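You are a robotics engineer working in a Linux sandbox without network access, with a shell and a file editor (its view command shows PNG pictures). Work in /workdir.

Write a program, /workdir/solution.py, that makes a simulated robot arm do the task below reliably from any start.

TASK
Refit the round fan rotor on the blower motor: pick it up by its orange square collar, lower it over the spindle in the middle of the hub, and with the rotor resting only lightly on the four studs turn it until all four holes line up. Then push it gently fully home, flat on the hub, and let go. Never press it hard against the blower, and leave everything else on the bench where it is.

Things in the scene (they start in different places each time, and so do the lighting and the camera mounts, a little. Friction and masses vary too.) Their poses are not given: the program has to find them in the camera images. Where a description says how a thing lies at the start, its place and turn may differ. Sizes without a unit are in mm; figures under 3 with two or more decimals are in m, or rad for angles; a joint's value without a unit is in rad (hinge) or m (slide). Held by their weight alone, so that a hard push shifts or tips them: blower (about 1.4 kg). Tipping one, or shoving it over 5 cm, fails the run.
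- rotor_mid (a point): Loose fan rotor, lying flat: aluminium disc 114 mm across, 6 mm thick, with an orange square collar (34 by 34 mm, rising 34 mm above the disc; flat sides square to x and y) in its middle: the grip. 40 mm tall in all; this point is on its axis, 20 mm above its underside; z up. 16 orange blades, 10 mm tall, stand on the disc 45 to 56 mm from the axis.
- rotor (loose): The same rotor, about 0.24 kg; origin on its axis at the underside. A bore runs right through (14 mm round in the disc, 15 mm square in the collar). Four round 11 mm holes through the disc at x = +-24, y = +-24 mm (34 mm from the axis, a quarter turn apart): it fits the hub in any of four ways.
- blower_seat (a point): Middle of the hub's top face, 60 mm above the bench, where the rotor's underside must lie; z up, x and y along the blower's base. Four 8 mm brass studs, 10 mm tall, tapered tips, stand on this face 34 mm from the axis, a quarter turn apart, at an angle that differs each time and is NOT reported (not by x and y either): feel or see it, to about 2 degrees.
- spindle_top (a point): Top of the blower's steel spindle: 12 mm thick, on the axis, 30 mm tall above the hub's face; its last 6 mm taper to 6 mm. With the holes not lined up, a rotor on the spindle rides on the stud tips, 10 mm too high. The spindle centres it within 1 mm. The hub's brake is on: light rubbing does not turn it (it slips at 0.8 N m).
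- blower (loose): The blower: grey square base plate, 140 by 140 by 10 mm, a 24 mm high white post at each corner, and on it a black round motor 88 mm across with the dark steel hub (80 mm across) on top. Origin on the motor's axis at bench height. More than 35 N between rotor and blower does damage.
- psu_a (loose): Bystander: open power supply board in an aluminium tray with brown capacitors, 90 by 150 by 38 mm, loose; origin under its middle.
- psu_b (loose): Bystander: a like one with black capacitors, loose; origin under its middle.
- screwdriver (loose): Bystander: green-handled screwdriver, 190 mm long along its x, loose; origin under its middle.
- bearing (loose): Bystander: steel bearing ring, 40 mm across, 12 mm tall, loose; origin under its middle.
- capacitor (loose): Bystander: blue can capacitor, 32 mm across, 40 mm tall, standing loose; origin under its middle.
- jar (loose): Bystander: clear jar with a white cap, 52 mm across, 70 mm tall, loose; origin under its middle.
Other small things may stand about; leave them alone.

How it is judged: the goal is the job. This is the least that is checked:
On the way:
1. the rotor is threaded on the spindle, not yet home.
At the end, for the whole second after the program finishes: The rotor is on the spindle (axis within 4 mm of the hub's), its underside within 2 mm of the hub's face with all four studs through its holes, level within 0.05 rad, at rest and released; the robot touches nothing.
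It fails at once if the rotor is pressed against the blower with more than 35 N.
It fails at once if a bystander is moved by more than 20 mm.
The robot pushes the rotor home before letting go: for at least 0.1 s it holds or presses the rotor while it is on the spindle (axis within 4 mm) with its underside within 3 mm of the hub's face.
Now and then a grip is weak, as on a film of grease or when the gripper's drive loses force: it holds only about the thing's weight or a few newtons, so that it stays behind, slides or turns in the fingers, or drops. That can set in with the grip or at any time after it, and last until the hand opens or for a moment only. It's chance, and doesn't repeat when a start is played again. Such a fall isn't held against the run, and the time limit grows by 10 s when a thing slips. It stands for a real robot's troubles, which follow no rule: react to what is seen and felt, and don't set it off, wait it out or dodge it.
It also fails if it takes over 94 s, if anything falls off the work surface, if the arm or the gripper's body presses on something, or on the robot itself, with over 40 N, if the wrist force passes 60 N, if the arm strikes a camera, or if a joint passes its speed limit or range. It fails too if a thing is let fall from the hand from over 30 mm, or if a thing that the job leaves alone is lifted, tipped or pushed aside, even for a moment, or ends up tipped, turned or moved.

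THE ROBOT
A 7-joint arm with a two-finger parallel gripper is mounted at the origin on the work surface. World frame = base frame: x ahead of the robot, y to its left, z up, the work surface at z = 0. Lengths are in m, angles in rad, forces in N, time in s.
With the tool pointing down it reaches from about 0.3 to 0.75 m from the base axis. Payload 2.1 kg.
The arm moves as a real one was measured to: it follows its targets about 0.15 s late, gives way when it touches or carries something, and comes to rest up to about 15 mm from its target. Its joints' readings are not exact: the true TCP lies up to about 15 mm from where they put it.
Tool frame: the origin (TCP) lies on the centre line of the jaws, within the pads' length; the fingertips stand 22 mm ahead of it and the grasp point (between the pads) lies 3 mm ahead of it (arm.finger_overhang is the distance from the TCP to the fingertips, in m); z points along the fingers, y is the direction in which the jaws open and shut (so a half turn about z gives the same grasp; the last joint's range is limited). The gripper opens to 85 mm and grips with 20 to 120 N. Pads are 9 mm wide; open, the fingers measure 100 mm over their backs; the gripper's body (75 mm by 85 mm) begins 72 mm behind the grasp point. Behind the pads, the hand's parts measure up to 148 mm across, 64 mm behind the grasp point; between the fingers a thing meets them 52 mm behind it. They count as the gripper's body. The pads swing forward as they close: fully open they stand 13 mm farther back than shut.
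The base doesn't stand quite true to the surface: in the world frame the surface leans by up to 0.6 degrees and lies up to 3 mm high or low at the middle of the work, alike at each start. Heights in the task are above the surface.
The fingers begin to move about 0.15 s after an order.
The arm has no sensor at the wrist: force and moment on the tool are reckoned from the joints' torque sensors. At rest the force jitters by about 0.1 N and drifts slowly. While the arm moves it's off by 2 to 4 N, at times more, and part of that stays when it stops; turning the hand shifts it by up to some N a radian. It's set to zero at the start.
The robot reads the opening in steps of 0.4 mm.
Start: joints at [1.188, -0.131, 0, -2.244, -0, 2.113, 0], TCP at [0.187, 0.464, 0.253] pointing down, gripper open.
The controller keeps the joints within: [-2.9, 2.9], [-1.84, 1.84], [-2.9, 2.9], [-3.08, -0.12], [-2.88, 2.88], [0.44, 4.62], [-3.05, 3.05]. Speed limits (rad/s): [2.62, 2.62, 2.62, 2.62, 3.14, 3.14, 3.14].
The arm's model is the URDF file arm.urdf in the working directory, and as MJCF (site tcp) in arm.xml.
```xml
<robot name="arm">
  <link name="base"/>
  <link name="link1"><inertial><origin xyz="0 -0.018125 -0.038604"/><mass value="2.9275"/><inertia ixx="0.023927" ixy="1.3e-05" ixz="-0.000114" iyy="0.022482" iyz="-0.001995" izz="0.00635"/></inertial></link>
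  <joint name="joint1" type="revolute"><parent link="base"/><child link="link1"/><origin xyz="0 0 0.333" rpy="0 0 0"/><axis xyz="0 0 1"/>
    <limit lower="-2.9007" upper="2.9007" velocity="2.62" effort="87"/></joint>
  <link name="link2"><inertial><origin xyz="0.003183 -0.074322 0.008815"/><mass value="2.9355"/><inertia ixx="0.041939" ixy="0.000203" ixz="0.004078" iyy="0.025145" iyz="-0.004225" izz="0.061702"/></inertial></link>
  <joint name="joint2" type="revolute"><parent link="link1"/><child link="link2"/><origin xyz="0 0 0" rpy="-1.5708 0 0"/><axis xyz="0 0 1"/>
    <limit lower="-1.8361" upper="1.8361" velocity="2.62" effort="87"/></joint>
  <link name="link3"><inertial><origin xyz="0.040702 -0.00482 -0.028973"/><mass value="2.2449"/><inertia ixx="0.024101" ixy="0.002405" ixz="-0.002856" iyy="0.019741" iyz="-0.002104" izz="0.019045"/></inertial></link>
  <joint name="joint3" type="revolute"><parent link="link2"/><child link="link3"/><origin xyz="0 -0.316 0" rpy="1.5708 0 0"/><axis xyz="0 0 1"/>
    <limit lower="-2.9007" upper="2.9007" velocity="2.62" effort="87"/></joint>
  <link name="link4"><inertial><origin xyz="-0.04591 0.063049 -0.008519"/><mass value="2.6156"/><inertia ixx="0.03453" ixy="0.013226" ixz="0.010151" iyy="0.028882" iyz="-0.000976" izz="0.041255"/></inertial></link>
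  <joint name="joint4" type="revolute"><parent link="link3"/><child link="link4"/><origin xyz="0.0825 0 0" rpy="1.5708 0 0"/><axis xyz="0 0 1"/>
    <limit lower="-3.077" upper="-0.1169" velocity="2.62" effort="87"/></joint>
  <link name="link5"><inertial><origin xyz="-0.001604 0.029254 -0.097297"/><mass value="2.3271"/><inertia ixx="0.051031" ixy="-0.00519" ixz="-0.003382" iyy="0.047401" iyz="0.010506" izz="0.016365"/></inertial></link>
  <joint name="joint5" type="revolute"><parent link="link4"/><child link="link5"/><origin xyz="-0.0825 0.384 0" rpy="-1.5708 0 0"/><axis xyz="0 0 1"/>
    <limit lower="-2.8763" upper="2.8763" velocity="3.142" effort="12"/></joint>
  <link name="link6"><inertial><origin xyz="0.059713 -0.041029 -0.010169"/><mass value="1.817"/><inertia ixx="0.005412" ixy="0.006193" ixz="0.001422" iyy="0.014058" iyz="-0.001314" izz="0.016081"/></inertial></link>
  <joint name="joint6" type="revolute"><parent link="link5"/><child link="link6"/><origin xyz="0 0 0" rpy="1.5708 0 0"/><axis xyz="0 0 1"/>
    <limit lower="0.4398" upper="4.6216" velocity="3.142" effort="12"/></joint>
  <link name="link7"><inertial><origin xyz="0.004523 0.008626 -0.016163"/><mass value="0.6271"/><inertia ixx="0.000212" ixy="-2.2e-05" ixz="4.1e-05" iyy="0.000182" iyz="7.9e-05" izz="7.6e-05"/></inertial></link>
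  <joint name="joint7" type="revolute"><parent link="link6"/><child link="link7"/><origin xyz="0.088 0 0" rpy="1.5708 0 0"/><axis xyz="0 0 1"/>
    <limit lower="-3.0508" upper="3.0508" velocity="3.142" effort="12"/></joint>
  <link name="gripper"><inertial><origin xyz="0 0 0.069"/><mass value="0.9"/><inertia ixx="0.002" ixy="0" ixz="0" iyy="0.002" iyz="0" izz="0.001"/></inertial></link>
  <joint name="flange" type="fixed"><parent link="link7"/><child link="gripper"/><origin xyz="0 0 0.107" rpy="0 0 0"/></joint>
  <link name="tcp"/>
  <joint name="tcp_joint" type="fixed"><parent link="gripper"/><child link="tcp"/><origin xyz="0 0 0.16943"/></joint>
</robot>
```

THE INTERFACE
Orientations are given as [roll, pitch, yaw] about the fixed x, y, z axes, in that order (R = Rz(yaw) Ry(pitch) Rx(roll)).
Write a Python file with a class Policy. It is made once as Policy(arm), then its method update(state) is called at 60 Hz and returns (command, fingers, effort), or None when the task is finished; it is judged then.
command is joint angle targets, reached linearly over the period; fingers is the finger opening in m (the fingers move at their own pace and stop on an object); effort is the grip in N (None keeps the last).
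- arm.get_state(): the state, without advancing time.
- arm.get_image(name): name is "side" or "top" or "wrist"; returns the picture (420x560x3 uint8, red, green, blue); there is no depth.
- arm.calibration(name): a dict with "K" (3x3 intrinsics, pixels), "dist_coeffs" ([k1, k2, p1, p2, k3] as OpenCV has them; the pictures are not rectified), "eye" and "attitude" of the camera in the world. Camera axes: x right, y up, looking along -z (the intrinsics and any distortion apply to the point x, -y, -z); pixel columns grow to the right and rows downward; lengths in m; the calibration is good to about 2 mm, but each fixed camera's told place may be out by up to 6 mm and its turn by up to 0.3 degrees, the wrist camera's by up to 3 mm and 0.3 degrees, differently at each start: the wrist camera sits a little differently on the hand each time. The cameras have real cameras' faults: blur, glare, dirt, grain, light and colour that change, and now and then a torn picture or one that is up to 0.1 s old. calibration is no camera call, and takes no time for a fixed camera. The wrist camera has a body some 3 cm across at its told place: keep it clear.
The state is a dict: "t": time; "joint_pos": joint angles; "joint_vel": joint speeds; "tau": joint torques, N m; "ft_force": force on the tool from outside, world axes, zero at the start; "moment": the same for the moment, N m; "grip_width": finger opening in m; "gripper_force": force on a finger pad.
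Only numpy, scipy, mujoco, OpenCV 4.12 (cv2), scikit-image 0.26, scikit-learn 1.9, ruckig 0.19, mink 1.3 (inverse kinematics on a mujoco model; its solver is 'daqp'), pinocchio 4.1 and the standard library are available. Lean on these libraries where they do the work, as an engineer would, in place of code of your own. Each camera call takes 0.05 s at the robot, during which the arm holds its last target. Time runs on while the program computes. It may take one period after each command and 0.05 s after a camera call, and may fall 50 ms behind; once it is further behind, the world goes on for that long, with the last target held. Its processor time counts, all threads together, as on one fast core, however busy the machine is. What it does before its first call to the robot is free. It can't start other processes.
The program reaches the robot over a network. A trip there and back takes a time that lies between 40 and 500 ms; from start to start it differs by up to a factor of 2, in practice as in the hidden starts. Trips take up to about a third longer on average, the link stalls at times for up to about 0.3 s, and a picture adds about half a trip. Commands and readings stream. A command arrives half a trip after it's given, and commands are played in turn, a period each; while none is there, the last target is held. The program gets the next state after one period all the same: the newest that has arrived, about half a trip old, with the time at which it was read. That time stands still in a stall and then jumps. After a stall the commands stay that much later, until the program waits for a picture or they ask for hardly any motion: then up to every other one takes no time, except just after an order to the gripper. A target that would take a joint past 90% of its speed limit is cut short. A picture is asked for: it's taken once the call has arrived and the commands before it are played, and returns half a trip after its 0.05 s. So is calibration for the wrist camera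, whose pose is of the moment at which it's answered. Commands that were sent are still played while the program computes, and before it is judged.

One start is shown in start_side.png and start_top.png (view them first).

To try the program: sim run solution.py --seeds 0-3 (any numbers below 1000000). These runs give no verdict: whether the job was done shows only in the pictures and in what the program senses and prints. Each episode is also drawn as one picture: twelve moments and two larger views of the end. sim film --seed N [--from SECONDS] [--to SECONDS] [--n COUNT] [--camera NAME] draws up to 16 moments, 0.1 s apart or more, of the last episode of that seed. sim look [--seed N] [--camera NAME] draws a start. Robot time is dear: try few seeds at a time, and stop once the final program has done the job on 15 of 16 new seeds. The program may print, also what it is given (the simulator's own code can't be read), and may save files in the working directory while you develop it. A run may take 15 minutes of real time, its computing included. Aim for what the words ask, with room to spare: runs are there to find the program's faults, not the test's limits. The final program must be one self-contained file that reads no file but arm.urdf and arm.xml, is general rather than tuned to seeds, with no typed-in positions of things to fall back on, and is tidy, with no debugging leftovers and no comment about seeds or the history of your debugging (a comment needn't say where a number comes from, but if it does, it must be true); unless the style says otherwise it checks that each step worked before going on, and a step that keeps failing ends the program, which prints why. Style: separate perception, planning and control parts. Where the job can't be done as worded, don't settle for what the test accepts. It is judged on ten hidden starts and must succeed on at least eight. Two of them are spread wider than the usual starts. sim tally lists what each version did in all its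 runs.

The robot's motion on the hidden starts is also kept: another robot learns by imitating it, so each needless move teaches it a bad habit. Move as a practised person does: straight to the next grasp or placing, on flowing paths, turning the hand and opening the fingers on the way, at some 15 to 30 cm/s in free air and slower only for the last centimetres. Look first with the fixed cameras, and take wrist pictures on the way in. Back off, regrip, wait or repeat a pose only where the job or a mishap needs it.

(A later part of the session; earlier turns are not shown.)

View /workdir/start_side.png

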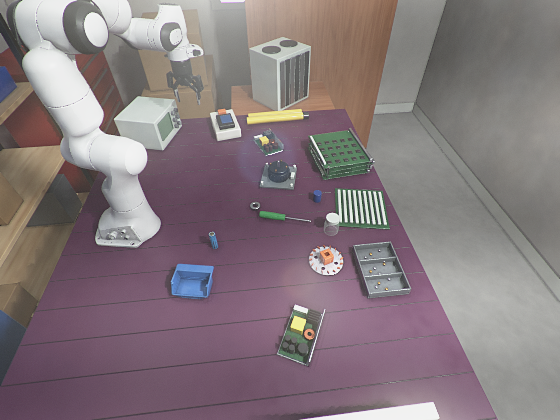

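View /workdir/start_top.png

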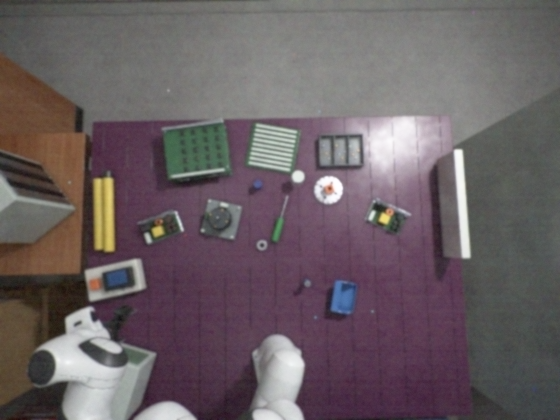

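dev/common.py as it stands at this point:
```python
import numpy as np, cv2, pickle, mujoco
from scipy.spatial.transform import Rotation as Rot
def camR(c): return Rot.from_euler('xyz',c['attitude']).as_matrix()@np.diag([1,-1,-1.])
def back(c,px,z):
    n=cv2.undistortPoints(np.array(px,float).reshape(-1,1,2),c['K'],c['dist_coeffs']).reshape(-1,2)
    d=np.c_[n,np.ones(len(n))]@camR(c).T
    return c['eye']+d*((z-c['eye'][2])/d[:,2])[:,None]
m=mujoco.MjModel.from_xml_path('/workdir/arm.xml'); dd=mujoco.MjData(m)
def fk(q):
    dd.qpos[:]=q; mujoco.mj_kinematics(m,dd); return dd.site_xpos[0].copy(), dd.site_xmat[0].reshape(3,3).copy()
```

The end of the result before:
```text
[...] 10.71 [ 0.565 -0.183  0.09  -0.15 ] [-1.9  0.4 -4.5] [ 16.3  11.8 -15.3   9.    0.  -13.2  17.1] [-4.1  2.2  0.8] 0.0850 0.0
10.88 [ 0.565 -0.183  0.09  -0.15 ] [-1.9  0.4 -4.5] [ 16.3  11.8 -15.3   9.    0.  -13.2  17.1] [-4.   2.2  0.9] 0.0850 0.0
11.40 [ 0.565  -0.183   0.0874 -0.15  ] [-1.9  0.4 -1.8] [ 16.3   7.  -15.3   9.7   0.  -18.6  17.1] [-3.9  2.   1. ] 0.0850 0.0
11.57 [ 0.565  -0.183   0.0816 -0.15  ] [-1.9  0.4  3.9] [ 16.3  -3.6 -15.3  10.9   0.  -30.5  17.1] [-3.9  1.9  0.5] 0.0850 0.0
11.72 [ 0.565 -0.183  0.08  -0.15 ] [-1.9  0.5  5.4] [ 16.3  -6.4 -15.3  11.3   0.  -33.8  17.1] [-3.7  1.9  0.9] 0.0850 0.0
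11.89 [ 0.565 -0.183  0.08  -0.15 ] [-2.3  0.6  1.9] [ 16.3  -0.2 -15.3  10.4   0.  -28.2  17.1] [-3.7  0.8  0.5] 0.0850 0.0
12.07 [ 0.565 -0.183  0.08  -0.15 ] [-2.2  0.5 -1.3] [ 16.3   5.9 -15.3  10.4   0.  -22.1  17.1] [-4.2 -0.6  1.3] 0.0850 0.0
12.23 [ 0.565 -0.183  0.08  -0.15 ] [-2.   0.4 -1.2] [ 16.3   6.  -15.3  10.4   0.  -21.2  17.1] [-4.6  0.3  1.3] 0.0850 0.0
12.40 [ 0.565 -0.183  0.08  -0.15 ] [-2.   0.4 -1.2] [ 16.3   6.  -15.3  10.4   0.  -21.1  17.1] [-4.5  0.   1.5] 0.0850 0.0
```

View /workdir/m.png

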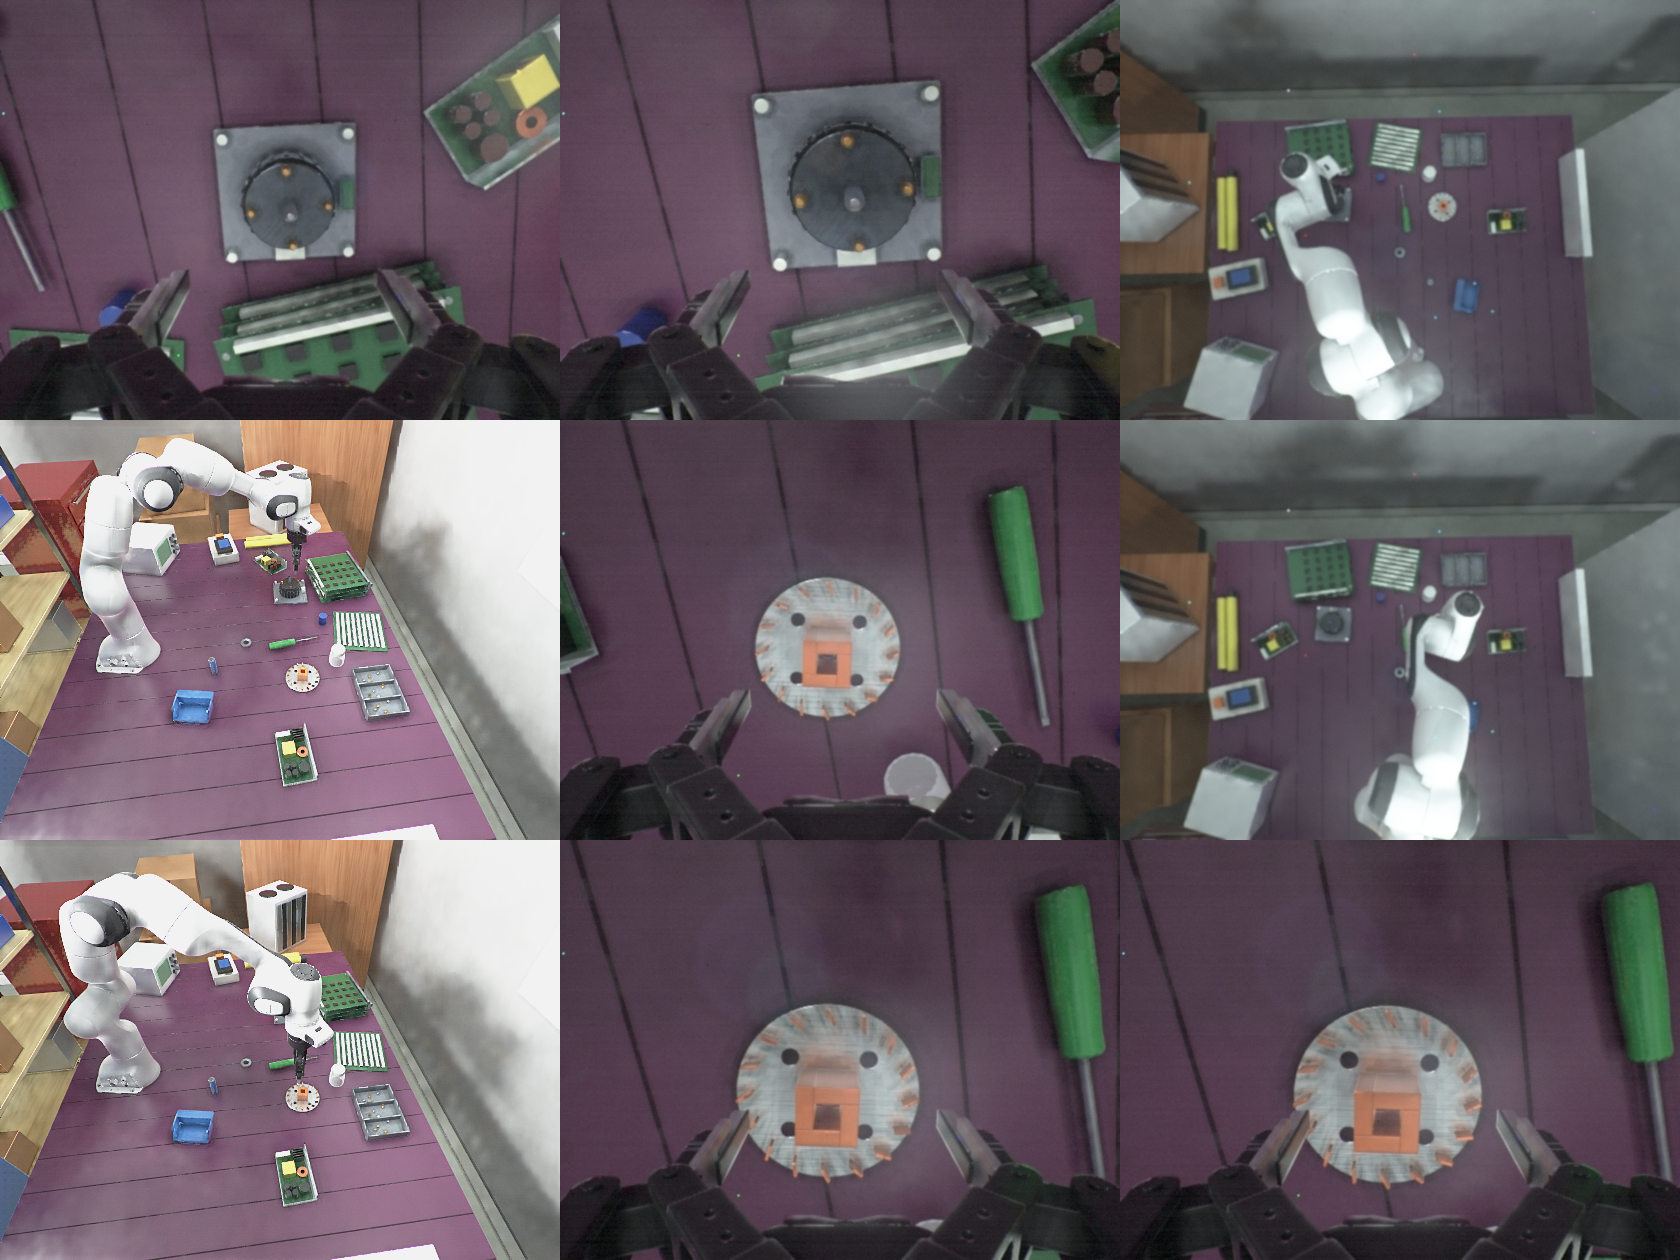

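```bash
cd /workdir/dev; cat > armsim.py <<'E'
import numpy as np, mujoco, pickle
class Sim:
    def __init__(s,P,q0,dt=1/240):
        s.m=mujoco.MjModel.from_xml_path('/workdir/arm.xml'); s.m.opt.gravity[:]=0; s.m.opt.timestep=dt; s.dt=dt
        s.d=mujoco.MjData(s.m); s.q=q0.copy(); s.v=np.zeros(7); s.P=P; s.J=np.zeros((6,7)); s.M=np.zeros((7,7)); s.ext=np.zeros(6); s.f=np.zeros(7)
    def step(s,qd):
        m,d,P=s.m,s.d,s.P
        d.qpos[:]=s.q; d.qvel[:]=s.v; mujoco.mj_fwdPosition(m,d); mujoco.mj_fwdVelocity(m,d)
        J=s.J; mujoco.mj_jacSite(m,d,J[:3],J[3:],0); s.p=d.site_xpos[0].copy()
        Jt=J.copy(); mujoco.mj_jac(m,d,J[:3],J[3:],s.p-d.site_xmat[0].reshape(3,3)[:,2]*P['off'],8)
        try: mujoco.mj_fullM(m,s.M,d.qM)
        except Exception: mujoco.mj_fullM(m,d,s.M)
        K=np.diag(P['Kq'])+J.T@(P['Kx'][:,None]*J); D=np.diag(P['Dq'])+J.T@(P['Dx'][:,None]*J)
        A=np.linalg.inv(s.M+s.dt*D); v=A@(s.M@s.v+s.dt*(K@(qd-s.q)+Jt.T@s.ext))
        f=s.f; A=A*s.dt; v=v+A@f; F=P['F']
        for _ in range(4):
            for i in range(7):
                n=min(max(f[i]-v[i]/A[i,i],-F[i]),F[i]); v+=A[:,i]*(n-f[i]); f[i]=n
        s.v=v; s.q=s.q+v*s.dt
def params(x):
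    e=np.exp(x)
    return dict(Kq=np.array([40,30,50,25,35,25,10.])*e[0],Kx=np.r_[[400*e[1]]*3,[15*e[2]]*3],Dq=np.array([4,6,5,5,3,2,1.])*e[3],Dx=np.r_[[37*e[4]]*3,[2*e[5]]*3],F=np.array([.8,1,.8,1,.8,.5,.4])*e[6:13],delay=.08*e[13],off=.169+.1*x[14])
def replay(x,log):
    P=params(x); t=np.array([l[0]['t'] for l in log]); Q=np.array([l[0]['joint_pos'] for l in log]); C=np.array([l[1] for l in log])
    n=np.arange(len(t)); r=t-n/60; br=np.r_[0,np.where(np.diff(r)>.1)[0]+1,len(t)]
    tc=n/60.
    for a,b in zip(br[:-1],br[1:]): tc[a:b]+=np.median(r[a:b])
    s=Sim(P,Q[0],1/120); T=np.arange(0,t[-1],s.dt); out=[]
    Cd=np.array([np.interp(T,tc+P['delay'],C[:,j]) for j in range(7)]).T
    for c in Cd: s.step(c); out.append(s.q)
    out=np.array(out); return np.array([np.interp(t,T+s.dt,out[:,j]) for j in range(7)]).T-Q
if __name__=='__main__':
    from scipy.optimize import least_squares
    np.set_printoptions(precision=3,suppress=True,linewidth=200)
    log,_=pickle.load(open('../data/p2.pkl','rb'))
    x=np.zeros(15); print(replay(x,log).std(0)*1e3)
    r=least_squares(lambda x:np.r_[replay(x,log)[::3].ravel()*1e3,x*3],x,diff_step=None,max_nfev=20,x_scale=1,jac=lambda x:np.array([(np.r_[replay(x+.02*e,log)[::3].ravel()*1e3,(x+.02*e)*3]-np.r_[replay(x-.02*e,log)[::3].ravel()*1e3,(x-.02*e)*3])/.04 for e in np.eye(15)]).T)
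    print(params(r.x),replay(r.x,log).std(0)*1e3); np.save('fit.npy',r.x)
E
time python3 armsim.py
```

```text
[25.775 16.124  4.479 20.705  0.001 16.106 34.077]
{'Kq': array([19.765, 14.824, 24.706, 12.353, 17.294, 12.353,  4.941]), 'Kx': array([757.585, 757.585, 757.585,  40.155,  40.155,  40.155]), 'Dq': array([3.087, 4.631, 3.859, 3.859, 2.316, 1.544, 0.772]), 'Dx': array([58.616, 58.616, 58.616,  5.604,  5.604,  5.604]), 'F': array([0.41 , 0.651, 0.435, 0.612, 0.8  , 0.721, 0.796]), 'delay': np.float64(0.20341368222655193), 'off': np.float64(0.11974770461651893)} [1.662 3.495 1.381 2.525 0.001 3.955 1.576]

real	5m12.749s
user	5m14.430s
sys	0m0.160s
```

```bash
cd /workdir/dev; python3 -c "
from common import *
log,pics=pickle.load(open('../data/p2.pkl','rb'))
a=cv2.resize(pics[1][1][60:290,170:400],None,fx=4,fy=4,interpolation=cv2.INTER_CUBIC)
b=cv2.resize(pics[7][1][140:370,155:385],None,fx=4,fy=4,interpolation=cv2.INTER_CUBIC)
cv2.imwrite('../m.png',np.hstack([a,b])[...,::-1])
c=pics[1][2]
print(back(c,[[202,105],[371,93],[374,254],[220,264]],.034));print(back(c,[[202,105],[371,93],[374,254],[220,264]],.024))
print(back(c,[[192,93],[381,80],[382,257],[215,270]],.010))
print(back(c,[[287,141],[348,189],[299,247],[240,202]],.068),back(c,[[294,203]],.09))
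"; cd ..; for s in $(seq 10 33); do sim look --seed $s --camera top; done | tail -1
```

View /workdir/m.png

```text
[[0.53425981 0.1957778  0.034     ]
 [0.54377222 0.31323822 0.034     ]
 [0.66278844 0.30495899 0.034     ]
 [0.65371306 0.18570227 0.034     ]]
[[0.53382995 0.19371815 0.024     ]
 [0.54369026 0.31547448 0.024     ]
 [0.66705928 0.30689244 0.024     ]
 [0.65765198 0.18327413 0.024     ]]
[[0.52346453 0.18507487 0.01      ]
 [0.53536051 0.32684771 0.01      ]
 [0.67671708 0.31603213 0.01      ]
 [0.66796646 0.17459697 0.01      ]]
[[0.56506456 0.25112884 0.068     ]
 [0.60111684 0.28562053 0.068     ]
 [0.6358965  0.2489591  0.068     ]
 [0.59942138 0.21515632 0.068     ]] [[0.59979465 0.25008441 0.09      ]]
picture: /workdir/pics/look_32.png
```

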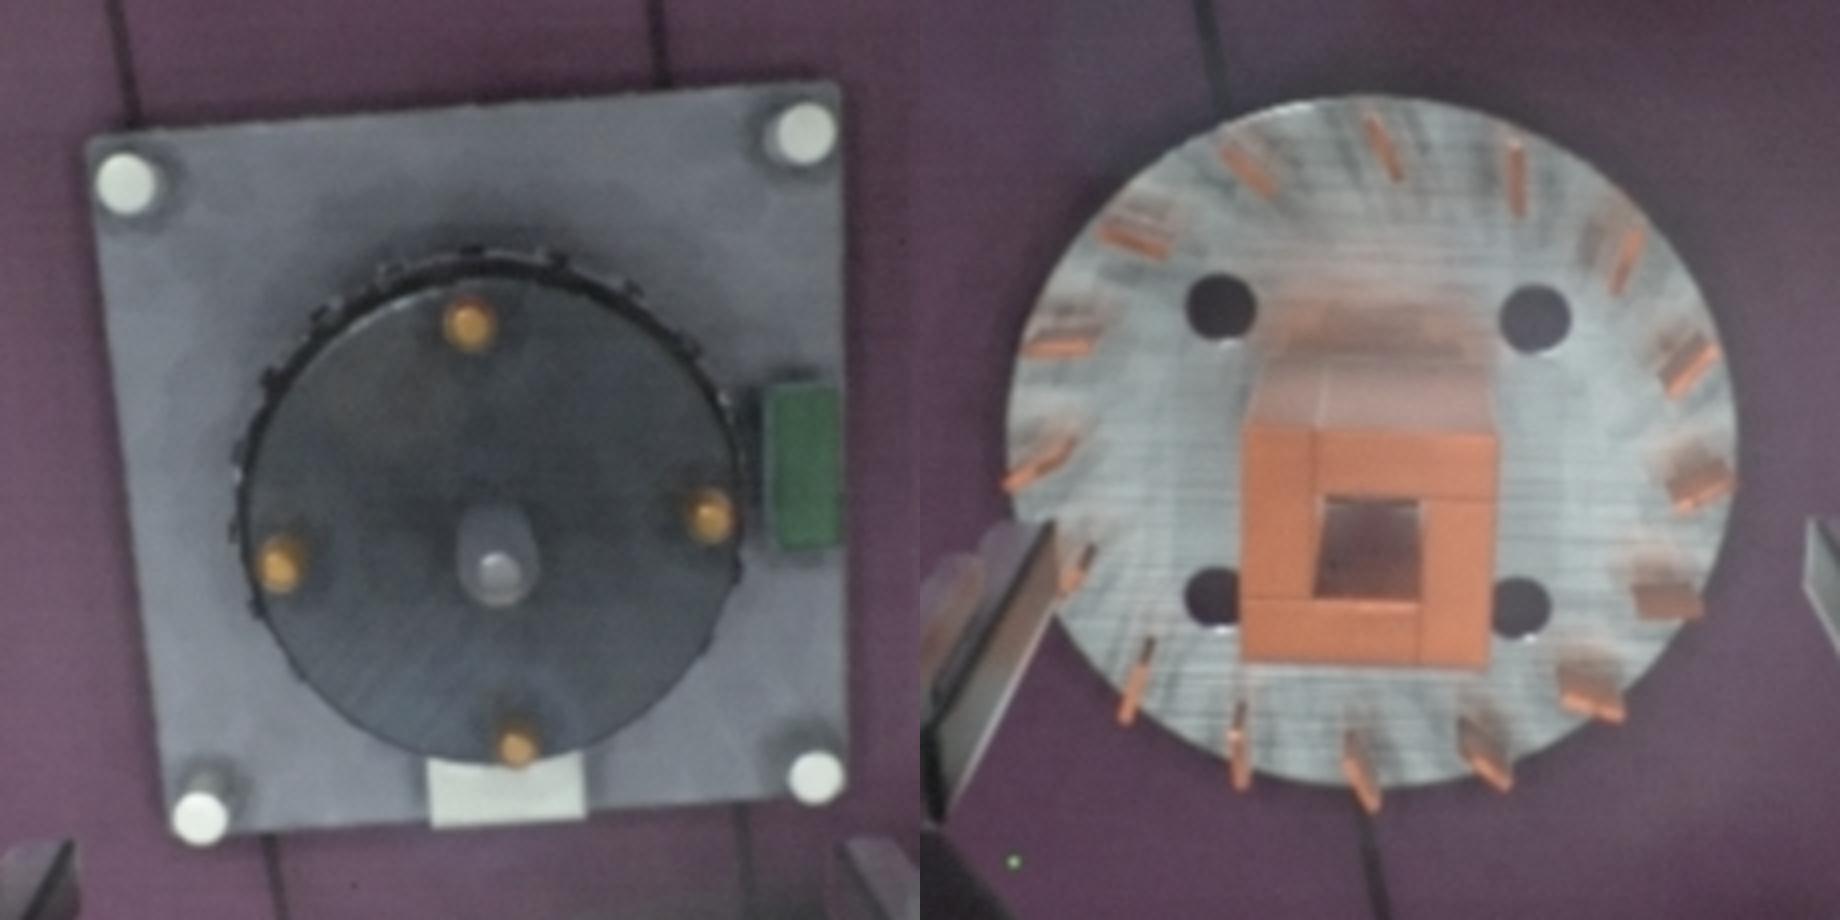

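```bash
cd /workdir/dev; cat > p0_head.py <<'E'
"""Refit the fan rotor on the blower motor.

Perception   finds rotor and blower by matching and edge-fitting their known shapes.
Planning     turns those poses into hand poses and smooth paths.
Control      makes the soft, sticky arm follow the paths.
Policy       sequences the job, checks each step and recovers from a slipping grip.

Lengths are in m, angles in rad; poses are 4x4 matrices.
"""
from collections import deque, namedtuple

import cv2
import mujoco
import numpy as np
from scipy.interpolate import BSpline
from scipy.spatial.transform import Rotation

cv2.setNumThreads(1)

DT = 1 / 60
QUARTER = np.pi / 2
UP = np.array([0.0, 0.0, 1.0])

DISC_RADIUS, DISC_TOP = 0.057, 0.006
COLLAR_HALF, COLLAR_TOP = 0.017, 0.040
HOLE_OFFSET = 0.024
STUD_CIRCLE, STUD_HEIGHT = 0.034, 0.010
HUB_TOP, SPINDLE_HEIGHT = 0.060, 0.030


class JobFailed(Exception):
    """A step cannot be completed; the message says why."""


def pose(position=(0, 0, 0), rotation=np.eye(3)):
    matrix = np.eye(4)
    matrix[:3, :3], matrix[:3, 3] = rotation, position
    return matrix


def turn(angle, axis=UP):
    return Rotation.from_rotvec(angle * np.asarray(axis, float)).as_matrix()


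def transform(frame, points):
    return np.asarray(points) @ frame[:3, :3].T + frame[:3, 3]


def yaw_of(frame):
    return np.arctan2(frame[1, 0], frame[0, 0])


def angle_between(a, b):
    return np.arctan2(np.linalg.norm(np.cross(a, b)), np.dot(a, b))


def rotation_between(start, end):
    """World-frame rotation vector that turns one pose's attitude into another's."""
    return Rotation.from_matrix(end[:3, :3] @ start[:3, :3].T).as_rotvec()


def wrap(angle, period=2 * np.pi):
    return (angle + period / 2) % period - period / 2


E
cat > p1_perc.py <<'E'
# ---------------------------------------------------------------- perception

Prism = namedtuple("Prism", "x y half_x half_y round bottom top colour")
Edges = namedtuple("Edges", "points outward drop channel polarity")
Fit = namedtuple("Fit", "pose quality")
BRIGHTNESS, WARMTH = 0, 1
CORNERS = [(1, 1), (-1, 1), (-1, -1), (1, -1)]
POST_OFFSET, POST_RADIUS, POST_TOP = 0.058, 0.005, 0.034


def cylinder(x, y, radius, bottom, top, colour=None):
    return Prism(x, y, radius, radius, True, bottom, top, colour)


def box(x, y, half_x, half_y, bottom, top, colour=None):
    return Prism(x, y, half_x, half_y, False, bottom, top, colour)


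def circle_edges(x, y, z, radius, count, channel, polarity, drop=0.0):
    """Edge samples; polarity is +1 where the inside is the brighter side, 0 if unknown.

    `drop` is the height of a like-coloured wall below the edge: where that wall
    faces the camera, its foot is the visible outline.
    """
    angles = np.arange(count) * 2 * np.pi / count
    outward = np.c_[np.cos(angles), np.sin(angles), np.zeros(count)]
    return Edges((x, y, z) + radius * outward, outward,
                 *(np.full(count, value) for value in (drop, channel, polarity)))


def square_edges(z, half, per_side, channel, polarity, drop=0.0):
    along = np.linspace(-0.85 * half, 0.85 * half, per_side)
    side = np.c_[np.full(per_side, half), along, np.full(per_side, z)]
    turns = [turn(k * QUARTER) for k in range(4)]
    return Edges(np.vstack([side @ r.T for r in turns]),
                 np.repeat([r[:, 0] for r in turns], per_side, axis=0),
                 *(np.full(4 * per_side, value) for value in (drop, channel, polarity)))


def join_edges(parts):
    return Edges(*(np.concatenate(field) for field in zip(*parts)))


class Shape:
    """A part as upright prisms, listed bottom to top, and its sharp visible edges."""

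    def __init__(self, prisms, edges=None, match_height=0.0):
        self.prisms, self.edges, self.match_height = prisms, edges, match_height

    def hides(self, frame, points, eye, margin=0.0):
        """Which world points this shape, placed at `frame`, hides from the eye."""
        inverse = np.linalg.inv(frame)
        points = transform(inverse, points)
        rays = transform(inverse, eye) - points
        slopes = rays[:, :2] / rays[:, 2:]
        hidden = np.zeros(len(points), bool)
        for p in self.prisms:
            for z in np.linspace(p.bottom, p.top, 4):
                rise = z - points[:, 2]
                dx = np.abs(points[:, 0] + slopes[:, 0] * rise - p.x) / (p.half_x + margin)
                dy = np.abs(points[:, 1] + slopes[:, 1] * rise - p.y) / (p.half_y + margin)
                inside = np.hypot(dx, dy) < 1 if p.round else np.maximum(dx, dy) < 1
                hidden |= inside & (rise > DISC_TOP + 0.001)
        return hidden

    def draw(self, frame, eye, plane, cells, step, background):
        """The shape as the eye sees it against a level plane, centred on its axis."""
        fine = 2
        canvas = np.empty((fine * (2 * cells + 1),) * 2 + (3,), np.uint8)
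        canvas[:] = background
        for p in self.prisms:
            angles = np.arange(20) * np.pi / 10
            unit = np.c_[np.cos(angles), np.sin(angles)] if p.round else np.array(CORNERS)
            outline = (p.x, p.y) + unit * (p.half_x, p.half_y)
            corners = transform(frame, np.c_[np.tile(outline, (2, 1)),
                                             np.repeat([p.bottom, p.top], len(outline))])
            flat = eye + (corners - eye) * ((plane - eye[2]) / (corners[:, 2:] - eye[2]))
            pixels = ((flat[:, :2] - frame[:2, 3]) / step + cells + 0.5) * fine - 0.5
            hull = cv2.convexHull(np.rint(pixels * 16).astype(np.int32))
            cv2.fillConvexPoly(canvas, hull, p.colour, shift=4)
        return cv2.resize(canvas, None, fx=1 / fine, fy=1 / fine, interpolation=cv2.INTER_AREA)


ROTOR = Shape(
    [cylinder(0, 0, DISC_RADIUS, 0, DISC_TOP, (185, 185, 185))]
    + [cylinder(a * HOLE_OFFSET, b * HOLE_OFFSET, 0.0055, DISC_TOP, DISC_TOP, (60, 50, 60))
       for a, b in CORNERS]
    + [box(0, 0, COLLAR_HALF, COLLAR_HALF, DISC_TOP, COLLAR_TOP, (215, 135, 90)),
       box(0, 0, 0.007, 0.007, COLLAR_TOP, COLLAR_TOP, (110, 65, 55))],
    join_edges([circle_edges(0, 0, DISC_TOP, DISC_RADIUS, 90, BRIGHTNESS, 1, drop=DISC_TOP),
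                square_edges(COLLAR_TOP, COLLAR_HALF, 10, WARMTH, 1),
                square_edges(COLLAR_TOP, 0.0075, 4, WARMTH, -1)]
               + [circle_edges(a * HOLE_OFFSET, b * HOLE_OFFSET, DISC_TOP, 0.0055, 16,
                               BRIGHTNESS, -1) for a, b in CORNERS]),
    match_height=DISC_TOP)

BLOWER = Shape(
    [box(0, 0, 0.070, 0.070, 0, 0.010, (120, 122, 135))]
    + [cylinder(a * POST_OFFSET, b * POST_OFFSET, POST_RADIUS, 0.010, POST_TOP, (210, 210, 210))
       for a, b in CORNERS]
    + [cylinder(0, 0, 0.044, 0.010, 0.052, (45, 45, 50)),
       cylinder(0, 0, 0.040, 0.052, HUB_TOP, (65, 68, 72)),
       cylinder(0, 0, 0.006, HUB_TOP, HUB_TOP + SPINDLE_HEIGHT, (110, 110, 115))],
    join_edges([square_edges(0.010, 0.070, 24, BRIGHTNESS, 0),
                circle_edges(0, 0, HUB_TOP, 0.040, 40, BRIGHTNESS, 0),
                circle_edges(0, 0, HUB_TOP + SPINDLE_HEIGHT, 0.003, 10, BRIGHTNESS, 1)]
               + [circle_edges(a * POST_OFFSET, b * POST_OFFSET, POST_TOP, POST_RADIUS, 16,
                               BRIGHTNESS, 1) for a, b in CORNERS]),
    match_height=0.030)


def finger_occluder(hand, opening):
    """The fingers and their linkage as a (shape, pose) pair that hides what lies behind."""
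    prisms = [box(0, 0, 0.020, 0.075, 0.045, 0.075)]
    for side in (-1, 1):
        prisms += [box(0, side * (opening / 2 + 0.005), 0.009, 0.007, -0.022, 0.020),
                   box(0, side * (opening / 2 + 0.012), 0.016, 0.018, 0.018, 0.050)]
    return Shape(prisms), hand @ pose(rotation=turn(np.pi, (1, 0, 0)))


def camera_pose(calibration):
    """Pose of a camera with OpenCV's axes (x right, y down, z ahead)."""
    attitude = Rotation.from_euler("xyz", calibration["attitude"]).as_matrix()
    return pose(calibration["eye"], attitude @ np.diag([1.0, -1.0, -1.0]))


def opponent_colours(image):
    """Brightness, red-green and yellow-blue planes of an RGB image."""
    mix = np.array([[0.33, 0.33, 0.33], [0.7, -0.7, 0.0], [0.4, 0.4, -0.8]], np.float32)
    return cv2.GaussianBlur(cv2.transform(image.astype(np.float32), mix), (0, 0), 0.8)


class View:
    """One picture, the camera that took it, and the things that block its view."""

    def __init__(self, image, calibration, frame=None, occluders=()):
        self.image = image
        self.K, self.distortion = calibration["K"], calibration["dist_coeffs"]
        self.frame = camera_pose(calibration) if frame is None else frame
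        self.eye = self.frame[:3, 3]
        self.occluders = list(occluders)
        red, green, blue = cv2.split(cv2.GaussianBlur(image.astype(np.float32), (0, 0), 0.8))
        self.channels = ((red + green + blue) / 3, red - blue)

    def project(self, points):
        local = (points - self.eye) @ self.frame[:3, :3]
        xy = np.clip(local[:, :2] / np.maximum(local[:, 2:], 1e-3), -1.2, 1.2)
        r2 = np.sum(xy ** 2, axis=1, keepdims=True)
        k1, k2, p1, p2, k3 = self.distortion
        xy = (xy * (1 + r2 * (k1 + r2 * (k2 + r2 * k3)) + 2 * xy @ [[p2], [p1]]) + r2 * [p2, p1])
        return xy * self.K.diagonal()[:2] + self.K[:2, 2]

    def sees(self, points):
        pixels = self.project(points)
        seen = np.all((pixels > 3) & (pixels < np.array(self.image.shape[1::-1]) - 4), axis=1)
        for shape, frame in self.occluders:
            seen &= ~shape.hides(frame, points, self.eye, margin=0.003)
        return seen

    @staticmethod
    def sample(image, pixels):
        return cv2.remap(image, pixels.astype(np.float32), None, cv2.INTER_LINEAR,
                         borderMode=cv2.BORDER_REPLICATE)

    def rectify(self, xs, ys, z):
        """The picture laid out on a level grid (rows along y), and where it is valid."""
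        points = np.stack(np.meshgrid(xs, ys, [z]), axis=-1).reshape(-1, 3)
        size = (len(ys), len(xs))
        return (self.sample(self.image, self.project(points).reshape(*size, 2)),
                self.sees(points).reshape(size))


def match_shape(view, shape, guess, reach, step, yaws=np.arange(8) * QUARTER / 8):
    """Best level placing of a four-fold shape within `reach` of the guessed origin."""
    radius = 1.25 * shape.prisms[0].half_x + 0.3 * reach
    cells, slack = int(radius / step), int(reach / step)
    grid = np.arange(-cells, cells + 1) * step
    plane = guess[2] + shape.match_height
    patch, valid = view.rectify(guess[0] + grid, guess[1] + grid, plane)
    if valid.mean() < 0.15:
        return Fit(pose(guess), 0.0)
    wide = np.linspace(-2.5 * radius, 2.5 * radius, 25)
    around, seen = view.rectify(guess[0] + wide, guess[1] + wide, plane)
    background = np.median(around[seen], axis=0)
    patch = opponent_colours(patch)
    mask = None if valid.all() else valid.astype(np.uint8)
    best = Fit(pose(guess), 0.0)
    for yaw in yaws:
        model = shape.draw(pose(guess, turn(yaw)), view.eye, plane, cells + slack, step, background)
        scores = cv2.matchTemplate(opponent_colours(model), patch, cv2.TM_CCOEFF_NORMED, mask=mask)
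        _, score, _, corner = cv2.minMaxLoc(np.nan_to_num(scores, posinf=0, neginf=0))
        if score > best.quality:
            shift = (slack - np.array(corner)) * step
            best = Fit(pose(guess + np.r_[shift, 0], turn(yaw)), score)
    return best


def search_bench(views, shape):
    """Find a shape anywhere within the arm's reach in the fixed cameras' pictures."""
    step, cells = 0.005, 16
    xs, ys = np.arange(0.15, 0.90, step), np.arange(-0.70, 0.70, step)
    total = 0
    for view in views:
        bench, _ = view.rectify(xs, ys, shape.match_height)
        background = np.median(bench[::4, ::4], axis=(0, 1))
        model = np.mean([opponent_colours(shape.draw(
            pose((xs.mean(), ys.mean(), 0), turn(yaw)), view.eye, shape.match_height,
            cells, step, background)) for yaw in np.arange(3) * QUARTER / 3], axis=0)
        scores = cv2.matchTemplate(opponent_colours(bench), model, cv2.TM_CCOEFF_NORMED)
        total = total + cv2.dilate(scores, np.ones((3, 3)))
    found = []
    for _ in range(3):
        column, row = cv2.minMaxLoc(total)[3]
        cv2.circle(total, (column, row), cells, -len(views), -1)
        guess = np.array([xs[column + cells], ys[row + cells], 0.0])
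        fits = [match_shape(view, shape, guess, 0.022, 0.003) for view in views]
        weights = np.array([fit.quality for fit in fits]) ** 4 + 1e-9
        position = np.average([fit.pose[:3, 3] for fit in fits], axis=0, weights=weights)
        yaw = np.angle(weights @ [np.exp(4j * yaw_of(fit.pose)) for fit in fits]) / 4
        found.append(Fit(pose(position, turn(yaw)), np.mean([fit.quality for fit in fits])))
    return max(found, key=lambda fit: fit.quality)


def find_edges(view, shape, edges, frame, reach):
    """For each visible edge sample: its point, image normal, offset to the edge, contrast."""
    outward = edges.outward @ frame[:3, :3].T
    points = transform(frame, edges.points)
    wall_seen = np.sum(outward * (view.eye - points), axis=1) > 0
    points -= np.outer(edges.drop * wall_seen, frame[:3, 2])
    keep = view.sees(points) & ~shape.hides(frame, points, view.eye, margin=0.001)
    points, outward = points[keep], outward[keep]
    if len(points) < 20:
        return None
    pixels = view.project(points)
    tangent = view.project(points + 1e-4 * np.cross(frame[:3, 2], outward)) - pixels
    normals = np.c_[-tangent[:, 1], tangent[:, 0]] / np.linalg.norm(tangent, axis=1, keepdims=True)
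    offsets = np.arange(-reach - 1, reach + 1.01, 0.5)
    lines = pixels[:, None] + offsets[:, None] * normals[:, None]
    profiles = np.where(edges.channel[keep, None] == BRIGHTNESS,
                        *(view.sample(channel, lines) for channel in view.channels))
    fall, offsets = profiles[:, :-2] - profiles[:, 2:], offsets[1:-1]
    polarity = edges.polarity[keep, None]
    fall = np.where(polarity == 0, np.abs(fall), polarity * fall)
    left, middle, right = fall[:, :-2], fall[:, 1:-1], fall[:, 2:]
    peaks = np.where((middle >= left) & (middle > right), np.maximum(middle, 0), 0)
    at = np.arange(len(points)), np.argmax(peaks / (1 + (offsets[1:-1] / reach) ** 2), axis=1)
    curvature = np.maximum(2 * middle[at] - left[at] - right[at], 1e-6)
    shift = np.clip(0.25 * (right[at] - left[at]) / curvature, -0.25, 0.25)
    return points, normals, offsets[1:-1][at[1]] + shift, peaks[at]


def fit_edges(view, shape, guess, tilt_spread, edges=None, reaches=(9, 7, 5, 3, 2.5, 2.5)):
    """Refine a pose so that the shape's edges lie on the picture's (robust Gauss-Newton)."""
    edges = shape.edges if edges is None else edges
    frame = guess.copy()
    prior = 1 / np.array([0.03, 0.03, 0.02, tilt_spread, tilt_spread, 0.5]) ** 2
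    for reach in reaches:
        found = find_edges(view, shape, edges, frame, reach)
        if found is None:
            return Fit(guess, 0.0)
        points, normals, offsets, contrast = found
        motions = [np.broadcast_to(axis, points.shape) for axis in np.eye(3)]
        motions += [np.cross(axis, points - frame[:3, 3]) for axis in np.eye(3)]
        pixels = view.project(points)
        jacobian = np.stack([np.sum((view.project(points + 1e-5 * m) - pixels) * normals, axis=1)
                             for m in motions], axis=1) / 1e-5
        drift = np.r_[frame[:3, 3] - guess[:3, 3], rotation_between(guess, frame)]
        change, misses = np.zeros(6), np.zeros(len(points))
        for _ in range(5):
            weights = np.minimum(contrast / 8, 1) / (1 + (misses / (0.2 * reach)) ** 2)
            weighted = jacobian.T * weights
            change = np.linalg.solve(weighted @ jacobian + np.diag(prior),
                                     weighted @ offsets - prior * drift)
            misses = offsets - jacobian @ change
        frame = pose(frame[:3, 3] + change[:3], turn(1, change[3:]) @ frame[:3, :3])
    return Fit(frame, np.mean((np.abs(misses) < 1.0) & (contrast > 1.5)))


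def find_stud_angle(view, blower):
    """The studs' angle on the hub, and how clearly the brass stands out there."""
    angles = np.arange(720) * np.pi / 360
    ring = np.c_[np.cos(angles), np.sin(angles), np.zeros(720)]
    points = np.vstack([transform(blower, (STUD_CIRCLE + offset) * ring
                                  + (HUB_TOP + 0.7 * STUD_HEIGHT) * UP)
                        for offset in (-0.002, 0, 0.002)])
    seen = view.sees(points)
    if not seen.any():
        return 0.0, 0.0
    warmth = view.sample(view.channels[WARMTH], view.project(points)[None])[0]
    warmth = np.where(seen, warmth - np.median(warmth[seen]), 0)
    folded = warmth.reshape(-1, 180).mean(axis=0)
    smooth = cv2.GaussianBlur(np.tile(folded, 3)[None], (0, 0), 6)[0, 180:360]
    return angles[np.argmax(smooth)], smooth.max()


E
cat p0_head.py p1_perc.py > sol.py
cat > t_top.py <<'E'
from sol import *
import pickle,time
d=pickle.load(open('../data/probe0.pkl','rb'))
tiles=[]
for i in list(range(1,7))+list(range(9,33)):
    im=cv2.imread(f'../pics/look_{i}.png')[...,::-1].copy(); v=View(im,d['top'][1]); t=time.time(); o=im.copy(); s=''
    for sh in (ROTOR,BLOWER):
        f=search_bench([v],sh); s+=' %.2f %s %.0f'%(f.quality,np.round(f.pose[:2,3],3),np.degrees(yaw_of(f.pose)))
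        for p in v.project(transform(f.pose,sh.edges.points[::4])): o[int(round(p[1])),int(round(p[0]))]=(0,255,0)
    print(i,s,'%.2f'%(time.time()-t)); tiles.append(o[140:280,120:440])
cv2.imwrite('../m.png',np.vstack([np.hstack(tiles[i:i+5]) for i in range(0,30,5)])[...,::-1])
for sh in (ROTOR,BLOWER):
  for cs in (['top'],['side'],['top','side']):
    f=search_bench([View(*d[c]) for c in cs],sh); print(cs,f.quality,f.pose[:3,3],np.degrees(yaw_of(f.pose)))
E
python3 t_top.py
```

View /workdir/m.png

```text
1  0.92 [ 0.563 -0.177] -11 0.76 [0.581 0.263] 0 0.22
2  0.82 [ 0.551 -0.284] -23 0.78 [0.463 0.111] 0 0.19
3  0.74 [ 0.551 -0.189] 11 0.73 [ 0.406 -0.635] 34 0.19
4  0.82 [ 0.508 -0.279] -45 0.73 [0.511 0.261] 0 0.19
5  0.72 [ 0.508 -0.217] 34 0.60 [0.485 0.21 ] -23 0.19
6  0.87 [0.468 0.291] -11 0.63 [ 0.441 -0.229] -11 0.19
9  0.85 [0.653 0.136] 11 0.61 [ 0.401 -0.596] 34 0.19
10  0.35 [0.456 0.288] 0 0.73 [ 0.446 -0.635] -23 0.18
11  0.83 [0.358 0.321] -23 0.43 [ 0.536 -0.302] 11 0.19
12  0.87 [ 0.501 -0.154] 0 0.78 [0.548 0.155] -23 0.20
13  0.85 [0.576 0.161] 11 0.57 [0.348 0.625] 11 0.22
14  0.67 [ 0.431 -0.271] -45 0.62 [0.485 0.107] -23 0.20
15  0.81 [ 0.531 -0.299] -34 0.68 [0.546 0.215] 11 0.21
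16  0.89 [0.483 0.248] 11 0.65 [ 0.501 -0.135] 0 0.21
17  0.36 [0.436 0.157] -45 0.67 [ 0.486 -0.641] -34 0.21
18  0.88 [ 0.488 -0.154] 34 0.77 [0.496 0.173] 0 0.19
19  0.70 [ 0.511 -0.297] 34 0.63 [0.404 0.205] 22 0.20
20  0.89 [0.473 0.121] 0 0.50 [ 0.682 -0.624] -45 0.19
21  0.87 [0.468 0.238] -23 0.57 [ 0.504 -0.152] -11 0.20
22  0.73 [ 0.533 -0.349] -34 0.73 [0.444 0.193] 0 0.20
23  0.91 [0.433 0.161] 0 0.67 [0.328 0.595] 11 0.21
24  0.85 [0.556 0.208] 0 0.53 [ 0.533 -0.232] 0 0.21
25  0.87 [0.511 0.113] 22 0.54 [ 0.438 -0.115] -23 0.19
26  0.73 [ 0.576 -0.294] 11 0.63 [0.531 0.205] -11 0.18
27  0.92 [0.561 0.166] -11 0.65 [0.31  0.588] 11 0.18
28  0.84 [ 0.513 -0.149] 0 0.61 [0.481 0.207] 0 0.19
29  0.89 [0.381 0.281] 11 0.61 [ 0.558 -0.102] -23 0.19
30  0.88 [0.363 0.293] -34 0.56 [ 0.654 -0.59 ] 34 0.18
31  0.92 [0.491 0.086] -45 0.68 [0.32 0.61] 11 0.18
32  0.91 [0.446 0.278] -23 0.64 [ 0.431 -0.253] 22 0.18
['top'] 0.8987594842910767 [ 0.563 -0.177  0.   ] -11.250000000000004
['side'] 0.795937180519104 [ 0.568 -0.192  0.   ] -11.250000000000004
['top', 'side'] 0.8450770676136017 [ 0.56613529 -0.18167647  0.        ] -11.250000000000005
['top'] 0.7118654847145081 [0.581 0.263 0.   ] 0.0
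['side'] 0.7261541485786438 [0.589 0.249 0.   ] 0.0
['top', 'side'] 0.7085530757904053 [0.58530685 0.25573287 0.        ] 0.0
```

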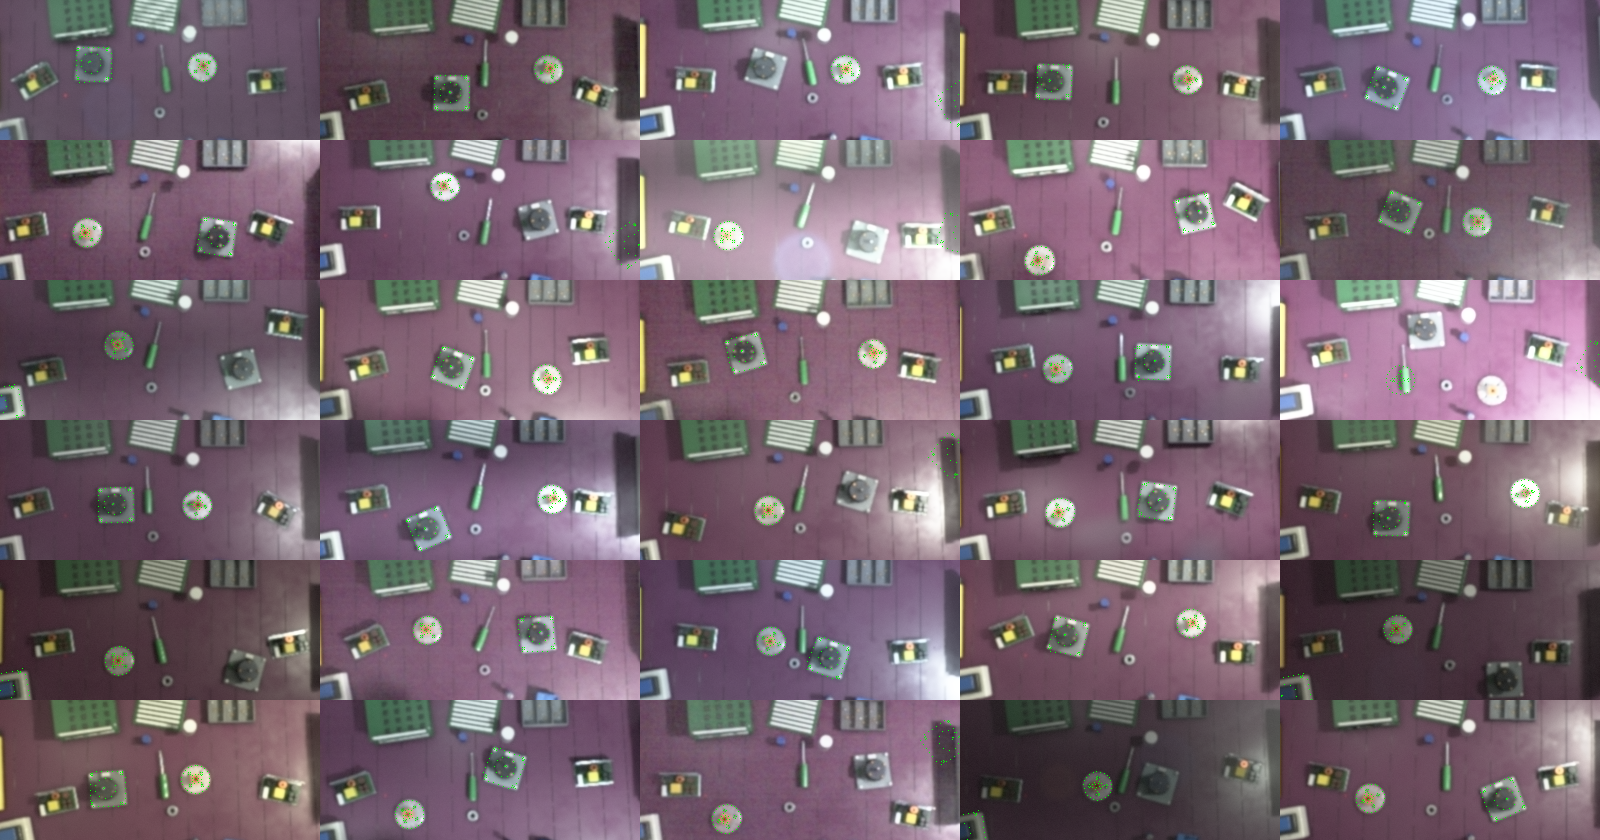

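```bash
cd /workdir/dev; python3 - <<'E'
s=open('p1_perc.py').read()
a=s.index('def opponent_colours'); b=s.index('class View')
s=s[:a]+'''def colour_planes(image):
    """Brightness, purple and warmth in logarithms, so that shade leaves the hues alone."""
    mix = np.array([[0.33, 0.33, 0.33], [0.5, -1.0, 0.5], [1.0, 0.0, -1.0]], np.float32)
    smooth = cv2.GaussianBlur(image.astype(np.float32), (0, 0), 0.8)
    return cv2.transform(cv2.log(smooth + 20), mix)


def correlate(large, small, weights, mask=None):
    """Weighted mean over the colour planes of the normalised cross-correlation."""
    total = 0
    for weight, a, b in zip(weights, cv2.split(large), cv2.split(small)):
        if weight:
            scores = cv2.matchTemplate(a, b, cv2.TM_CCOEFF_NORMED, mask=mask)
            total = total + weight * np.nan_to_num(scores, posinf=0, neginf=0)
    return total


def bench_colour(pixels):
    """The bench's hue, at the exposure that the shapes' colours are given for."""
    median = np.median(pixels.reshape(-1, 3), axis=0) + 1
    return np.minimum(median * 85 / median.mean(), 255)


'''+s[b:]
s=s.replace('''    def __init__(self, prisms, edges=None, match_height=0.0):
        self.prisms, self.edges, self.match_height = prisms, edges, match_height
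''','''    def __init__(self, prisms, edges=None, match_height=0.0, plane_weights=None):
        self.prisms, self.edges = prisms, edges
        self.match_height, self.plane_weights = match_height, plane_weights
''')
s=s.replace("match_height=DISC_TOP)","match_height=DISC_TOP, plane_weights=(0.45, 0.3, 0.25))").replace("match_height=0.030)","match_height=0.030, plane_weights=(0.5, 0.5, 0))")
s=s.replace("np.median(around[seen], axis=0)","bench_colour(around[seen])").replace("np.median(bench[::4, ::4], axis=(0, 1))","bench_colour(bench[::4, ::4])")
s=s.replace('''cv2.matchTemplate(opponent_colours(model), patch, cv2.TM_CCOEFF_NORMED, mask=mask)
        _, score, _, corner = cv2.minMaxLoc(np.nan_to_num(scores, posinf=0, neginf=0))''','''correlate(colour_planes(model), patch, shape.plane_weights, mask)
        _, score, _, corner = cv2.minMaxLoc(scores)''')
s=s.replace("cv2.matchTemplate(opponent_colours(bench), model, cv2.TM_CCOEFF_NORMED)","correlate(colour_planes(bench), model, shape.plane_weights)").replace("opponent_colours","colour_planes")
s=s.replace("    return max(found, key=lambda fit: fit.quality)","    print(np.round([f.quality for f in found],2),end='')#DBG\n    return max(found, key=lambda fit: fit.quality)")
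open('p1_perc.py','w').write(s)
E
cat p0_head.py p1_perc.py > sol.py; python3 t_top.py
```

```text
[0.93 0.48 0.44][0.87 0.6  0.46]1  0.93 [ 0.563 -0.176] -11 0.87 [0.584 0.266] 0 0.20
[0.88 0.46 0.39][0.84 0.71 0.52]2  0.88 [ 0.551 -0.284] -23 0.84 [0.463 0.111] 0 0.18
[0.9  0.49 0.4 ][0.75 0.69 0.4 ]3  0.90 [ 0.551 -0.189] 11 0.75 [0.561 0.133] -23 0.20
[0.9  0.46 0.4 ][0.83 0.7  0.44]4  0.90 [ 0.508 -0.276] -45 0.83 [0.511 0.261] 0 0.19
[0.9  0.45 0.45][0.84 0.46 0.64]5  0.90 [ 0.508 -0.217] 34 0.84 [0.486 0.208] -23 0.18
[0.9  0.48 0.41][0.78 0.71 0.47]6  0.90 [0.466 0.291] -11 0.78 [ 0.441 -0.232] -11 0.18
[0.91 0.47 0.45][0.76 0.7  0.49]9  0.91 [0.653 0.138] 11 0.76 [ 0.508 -0.238] 11 0.17
[0.89 0.42 0.41][0.68 0.41 0.47]10  0.89 [0.456 0.286] 0 0.68 [ 0.42  -0.269] -23 0.18
[0.9  0.42 0.38][0.86 0.68 0.52]11  0.90 [0.359 0.32 ] -23 0.86 [ 0.533 -0.308] 11 0.18
[0.92 0.44 0.39][0.84 0.67 0.44]12  0.92 [ 0.501 -0.154] 0 0.84 [0.548 0.158] -23 0.16
[0.9  0.41 0.43][0.71 0.61 0.48]13  0.90 [0.576 0.163] 11 0.71 [ 0.468 -0.326] 11 0.16
[0.91 0.44 0.43][0.84 0.7  0.45]14  0.91 [ 0.431 -0.274] -45 0.84 [0.483 0.105] -23 0.17
[0.92 0.47 0.41][0.84 0.62 0.45]15  0.92 [ 0.533 -0.299] -34 0.84 [0.546 0.213] 11 0.18
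[0.91 0.44 0.45][0.79 0.71 0.49]16  0.91 [0.483 0.248] 11 0.79 [ 0.503 -0.137] 0 0.17
[0.87 0.4  0.36][0.78 0.44 0.63]17  0.87 [ 0.386 -0.212] 0 0.78 [0.636 0.051] 0 0.17
[0.91 0.43 0.44][0.84 0.71 0.47]18  0.91 [ 0.488 -0.154] 34 0.84 [0.496 0.174] 0 0.16
[0.89 0.42 0.33][0.83 0.7  0.42]19  0.89 [ 0.511 -0.297] 34 0.83 [0.403 0.203] 22 0.17
[0.92 0.42 0.37][0.65 0.43 0.7 ]20  0.92 [0.473 0.123] 0 0.70 [0.293 0.631] 11 0.18
[0.91 0.49 0.38][0.79 0.69 0.43]21  0.91 [0.469 0.238] -23 0.79 [ 0.506 -0.152] -11 0.18
[0.86 0.42 0.37][0.81 0.71 0.46]22  0.86 [ 0.533 -0.349] -34 0.81 [0.443 0.191] 0 0.18
[0.91 0.44 0.43][0.68 0.71 0.44]23  0.91 [0.434 0.163] 0 0.71 [0.325 0.596] 11 0.16
[0.93 0.42 0.44][0.8  0.64 0.45]24  0.93 [0.558 0.208] 0 0.80 [ 0.531 -0.235] 0 0.17
[0.91 0.49 0.47][0.74 0.71 0.47]25  0.91 [0.511 0.113] 22 0.74 [ 0.438 -0.12 ] -23 0.16
[0.88 0.43 0.4 ][0.8  0.7  0.43]26  0.88 [ 0.576 -0.294] 11 0.80 [0.534 0.206] -11 0.16
[0.91 0.46 0.43][0.78 0.69 0.52]27  0.91 [0.561 0.168] -11 0.78 [ 0.351 -0.257] 0 0.17
[0.88 0.5  0.37][0.76 0.69 0.39]28  0.88 [ 0.513 -0.149] 0 0.76 [0.481 0.209] 0 0.16
[0.92 0.43 0.44][0.8  0.61 0.46]29  0.92 [0.381 0.281] 11 0.80 [ 0.558 -0.105] -23 0.17
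[0.91 0.43 0.45][0.71 0.69 0.41]30  0.91 [0.363 0.293] -34 0.71 [ 0.543 -0.298] 0 0.16
[0.9  0.41 0.43][0.7  0.13 0.44]31  0.90 [0.491 0.088] -45 0.70 [ 0.493 -0.153] -23 0.17
[0.91 0.46 0.36][0.77 0.72 0.41]32  0.91 [0.443 0.278] -23 0.77 [ 0.431 -0.255] 22 0.18
[0.93 0.48 0.44]['top'] 0.9315142631530762 [ 0.563 -0.176  0.   ] -11.250000000000004
[0.89 0.31 0.3 ]['side'] 0.892422616481781 [ 0.568 -0.189  0.   ] -11.250000000000005
[0.91 0.41 0.37]['top', 'side'] 0.9142358601093292 [ 0.56637426 -0.18287129  0.        ] -11.250000000000005
[0.87 0.51 0.46]['top'] 0.8666887283325195 [0.584 0.266 0.   ] 0.0
[0.88 0.7  0.42]['side'] 0.8761733174324036 [0.591 0.248 0.   ] 0.0
[0.87 0.53 0.4 ]['top', 'side'] 0.8684782981872559 [0.58683414 0.25594309 0.        ] 0.0
```

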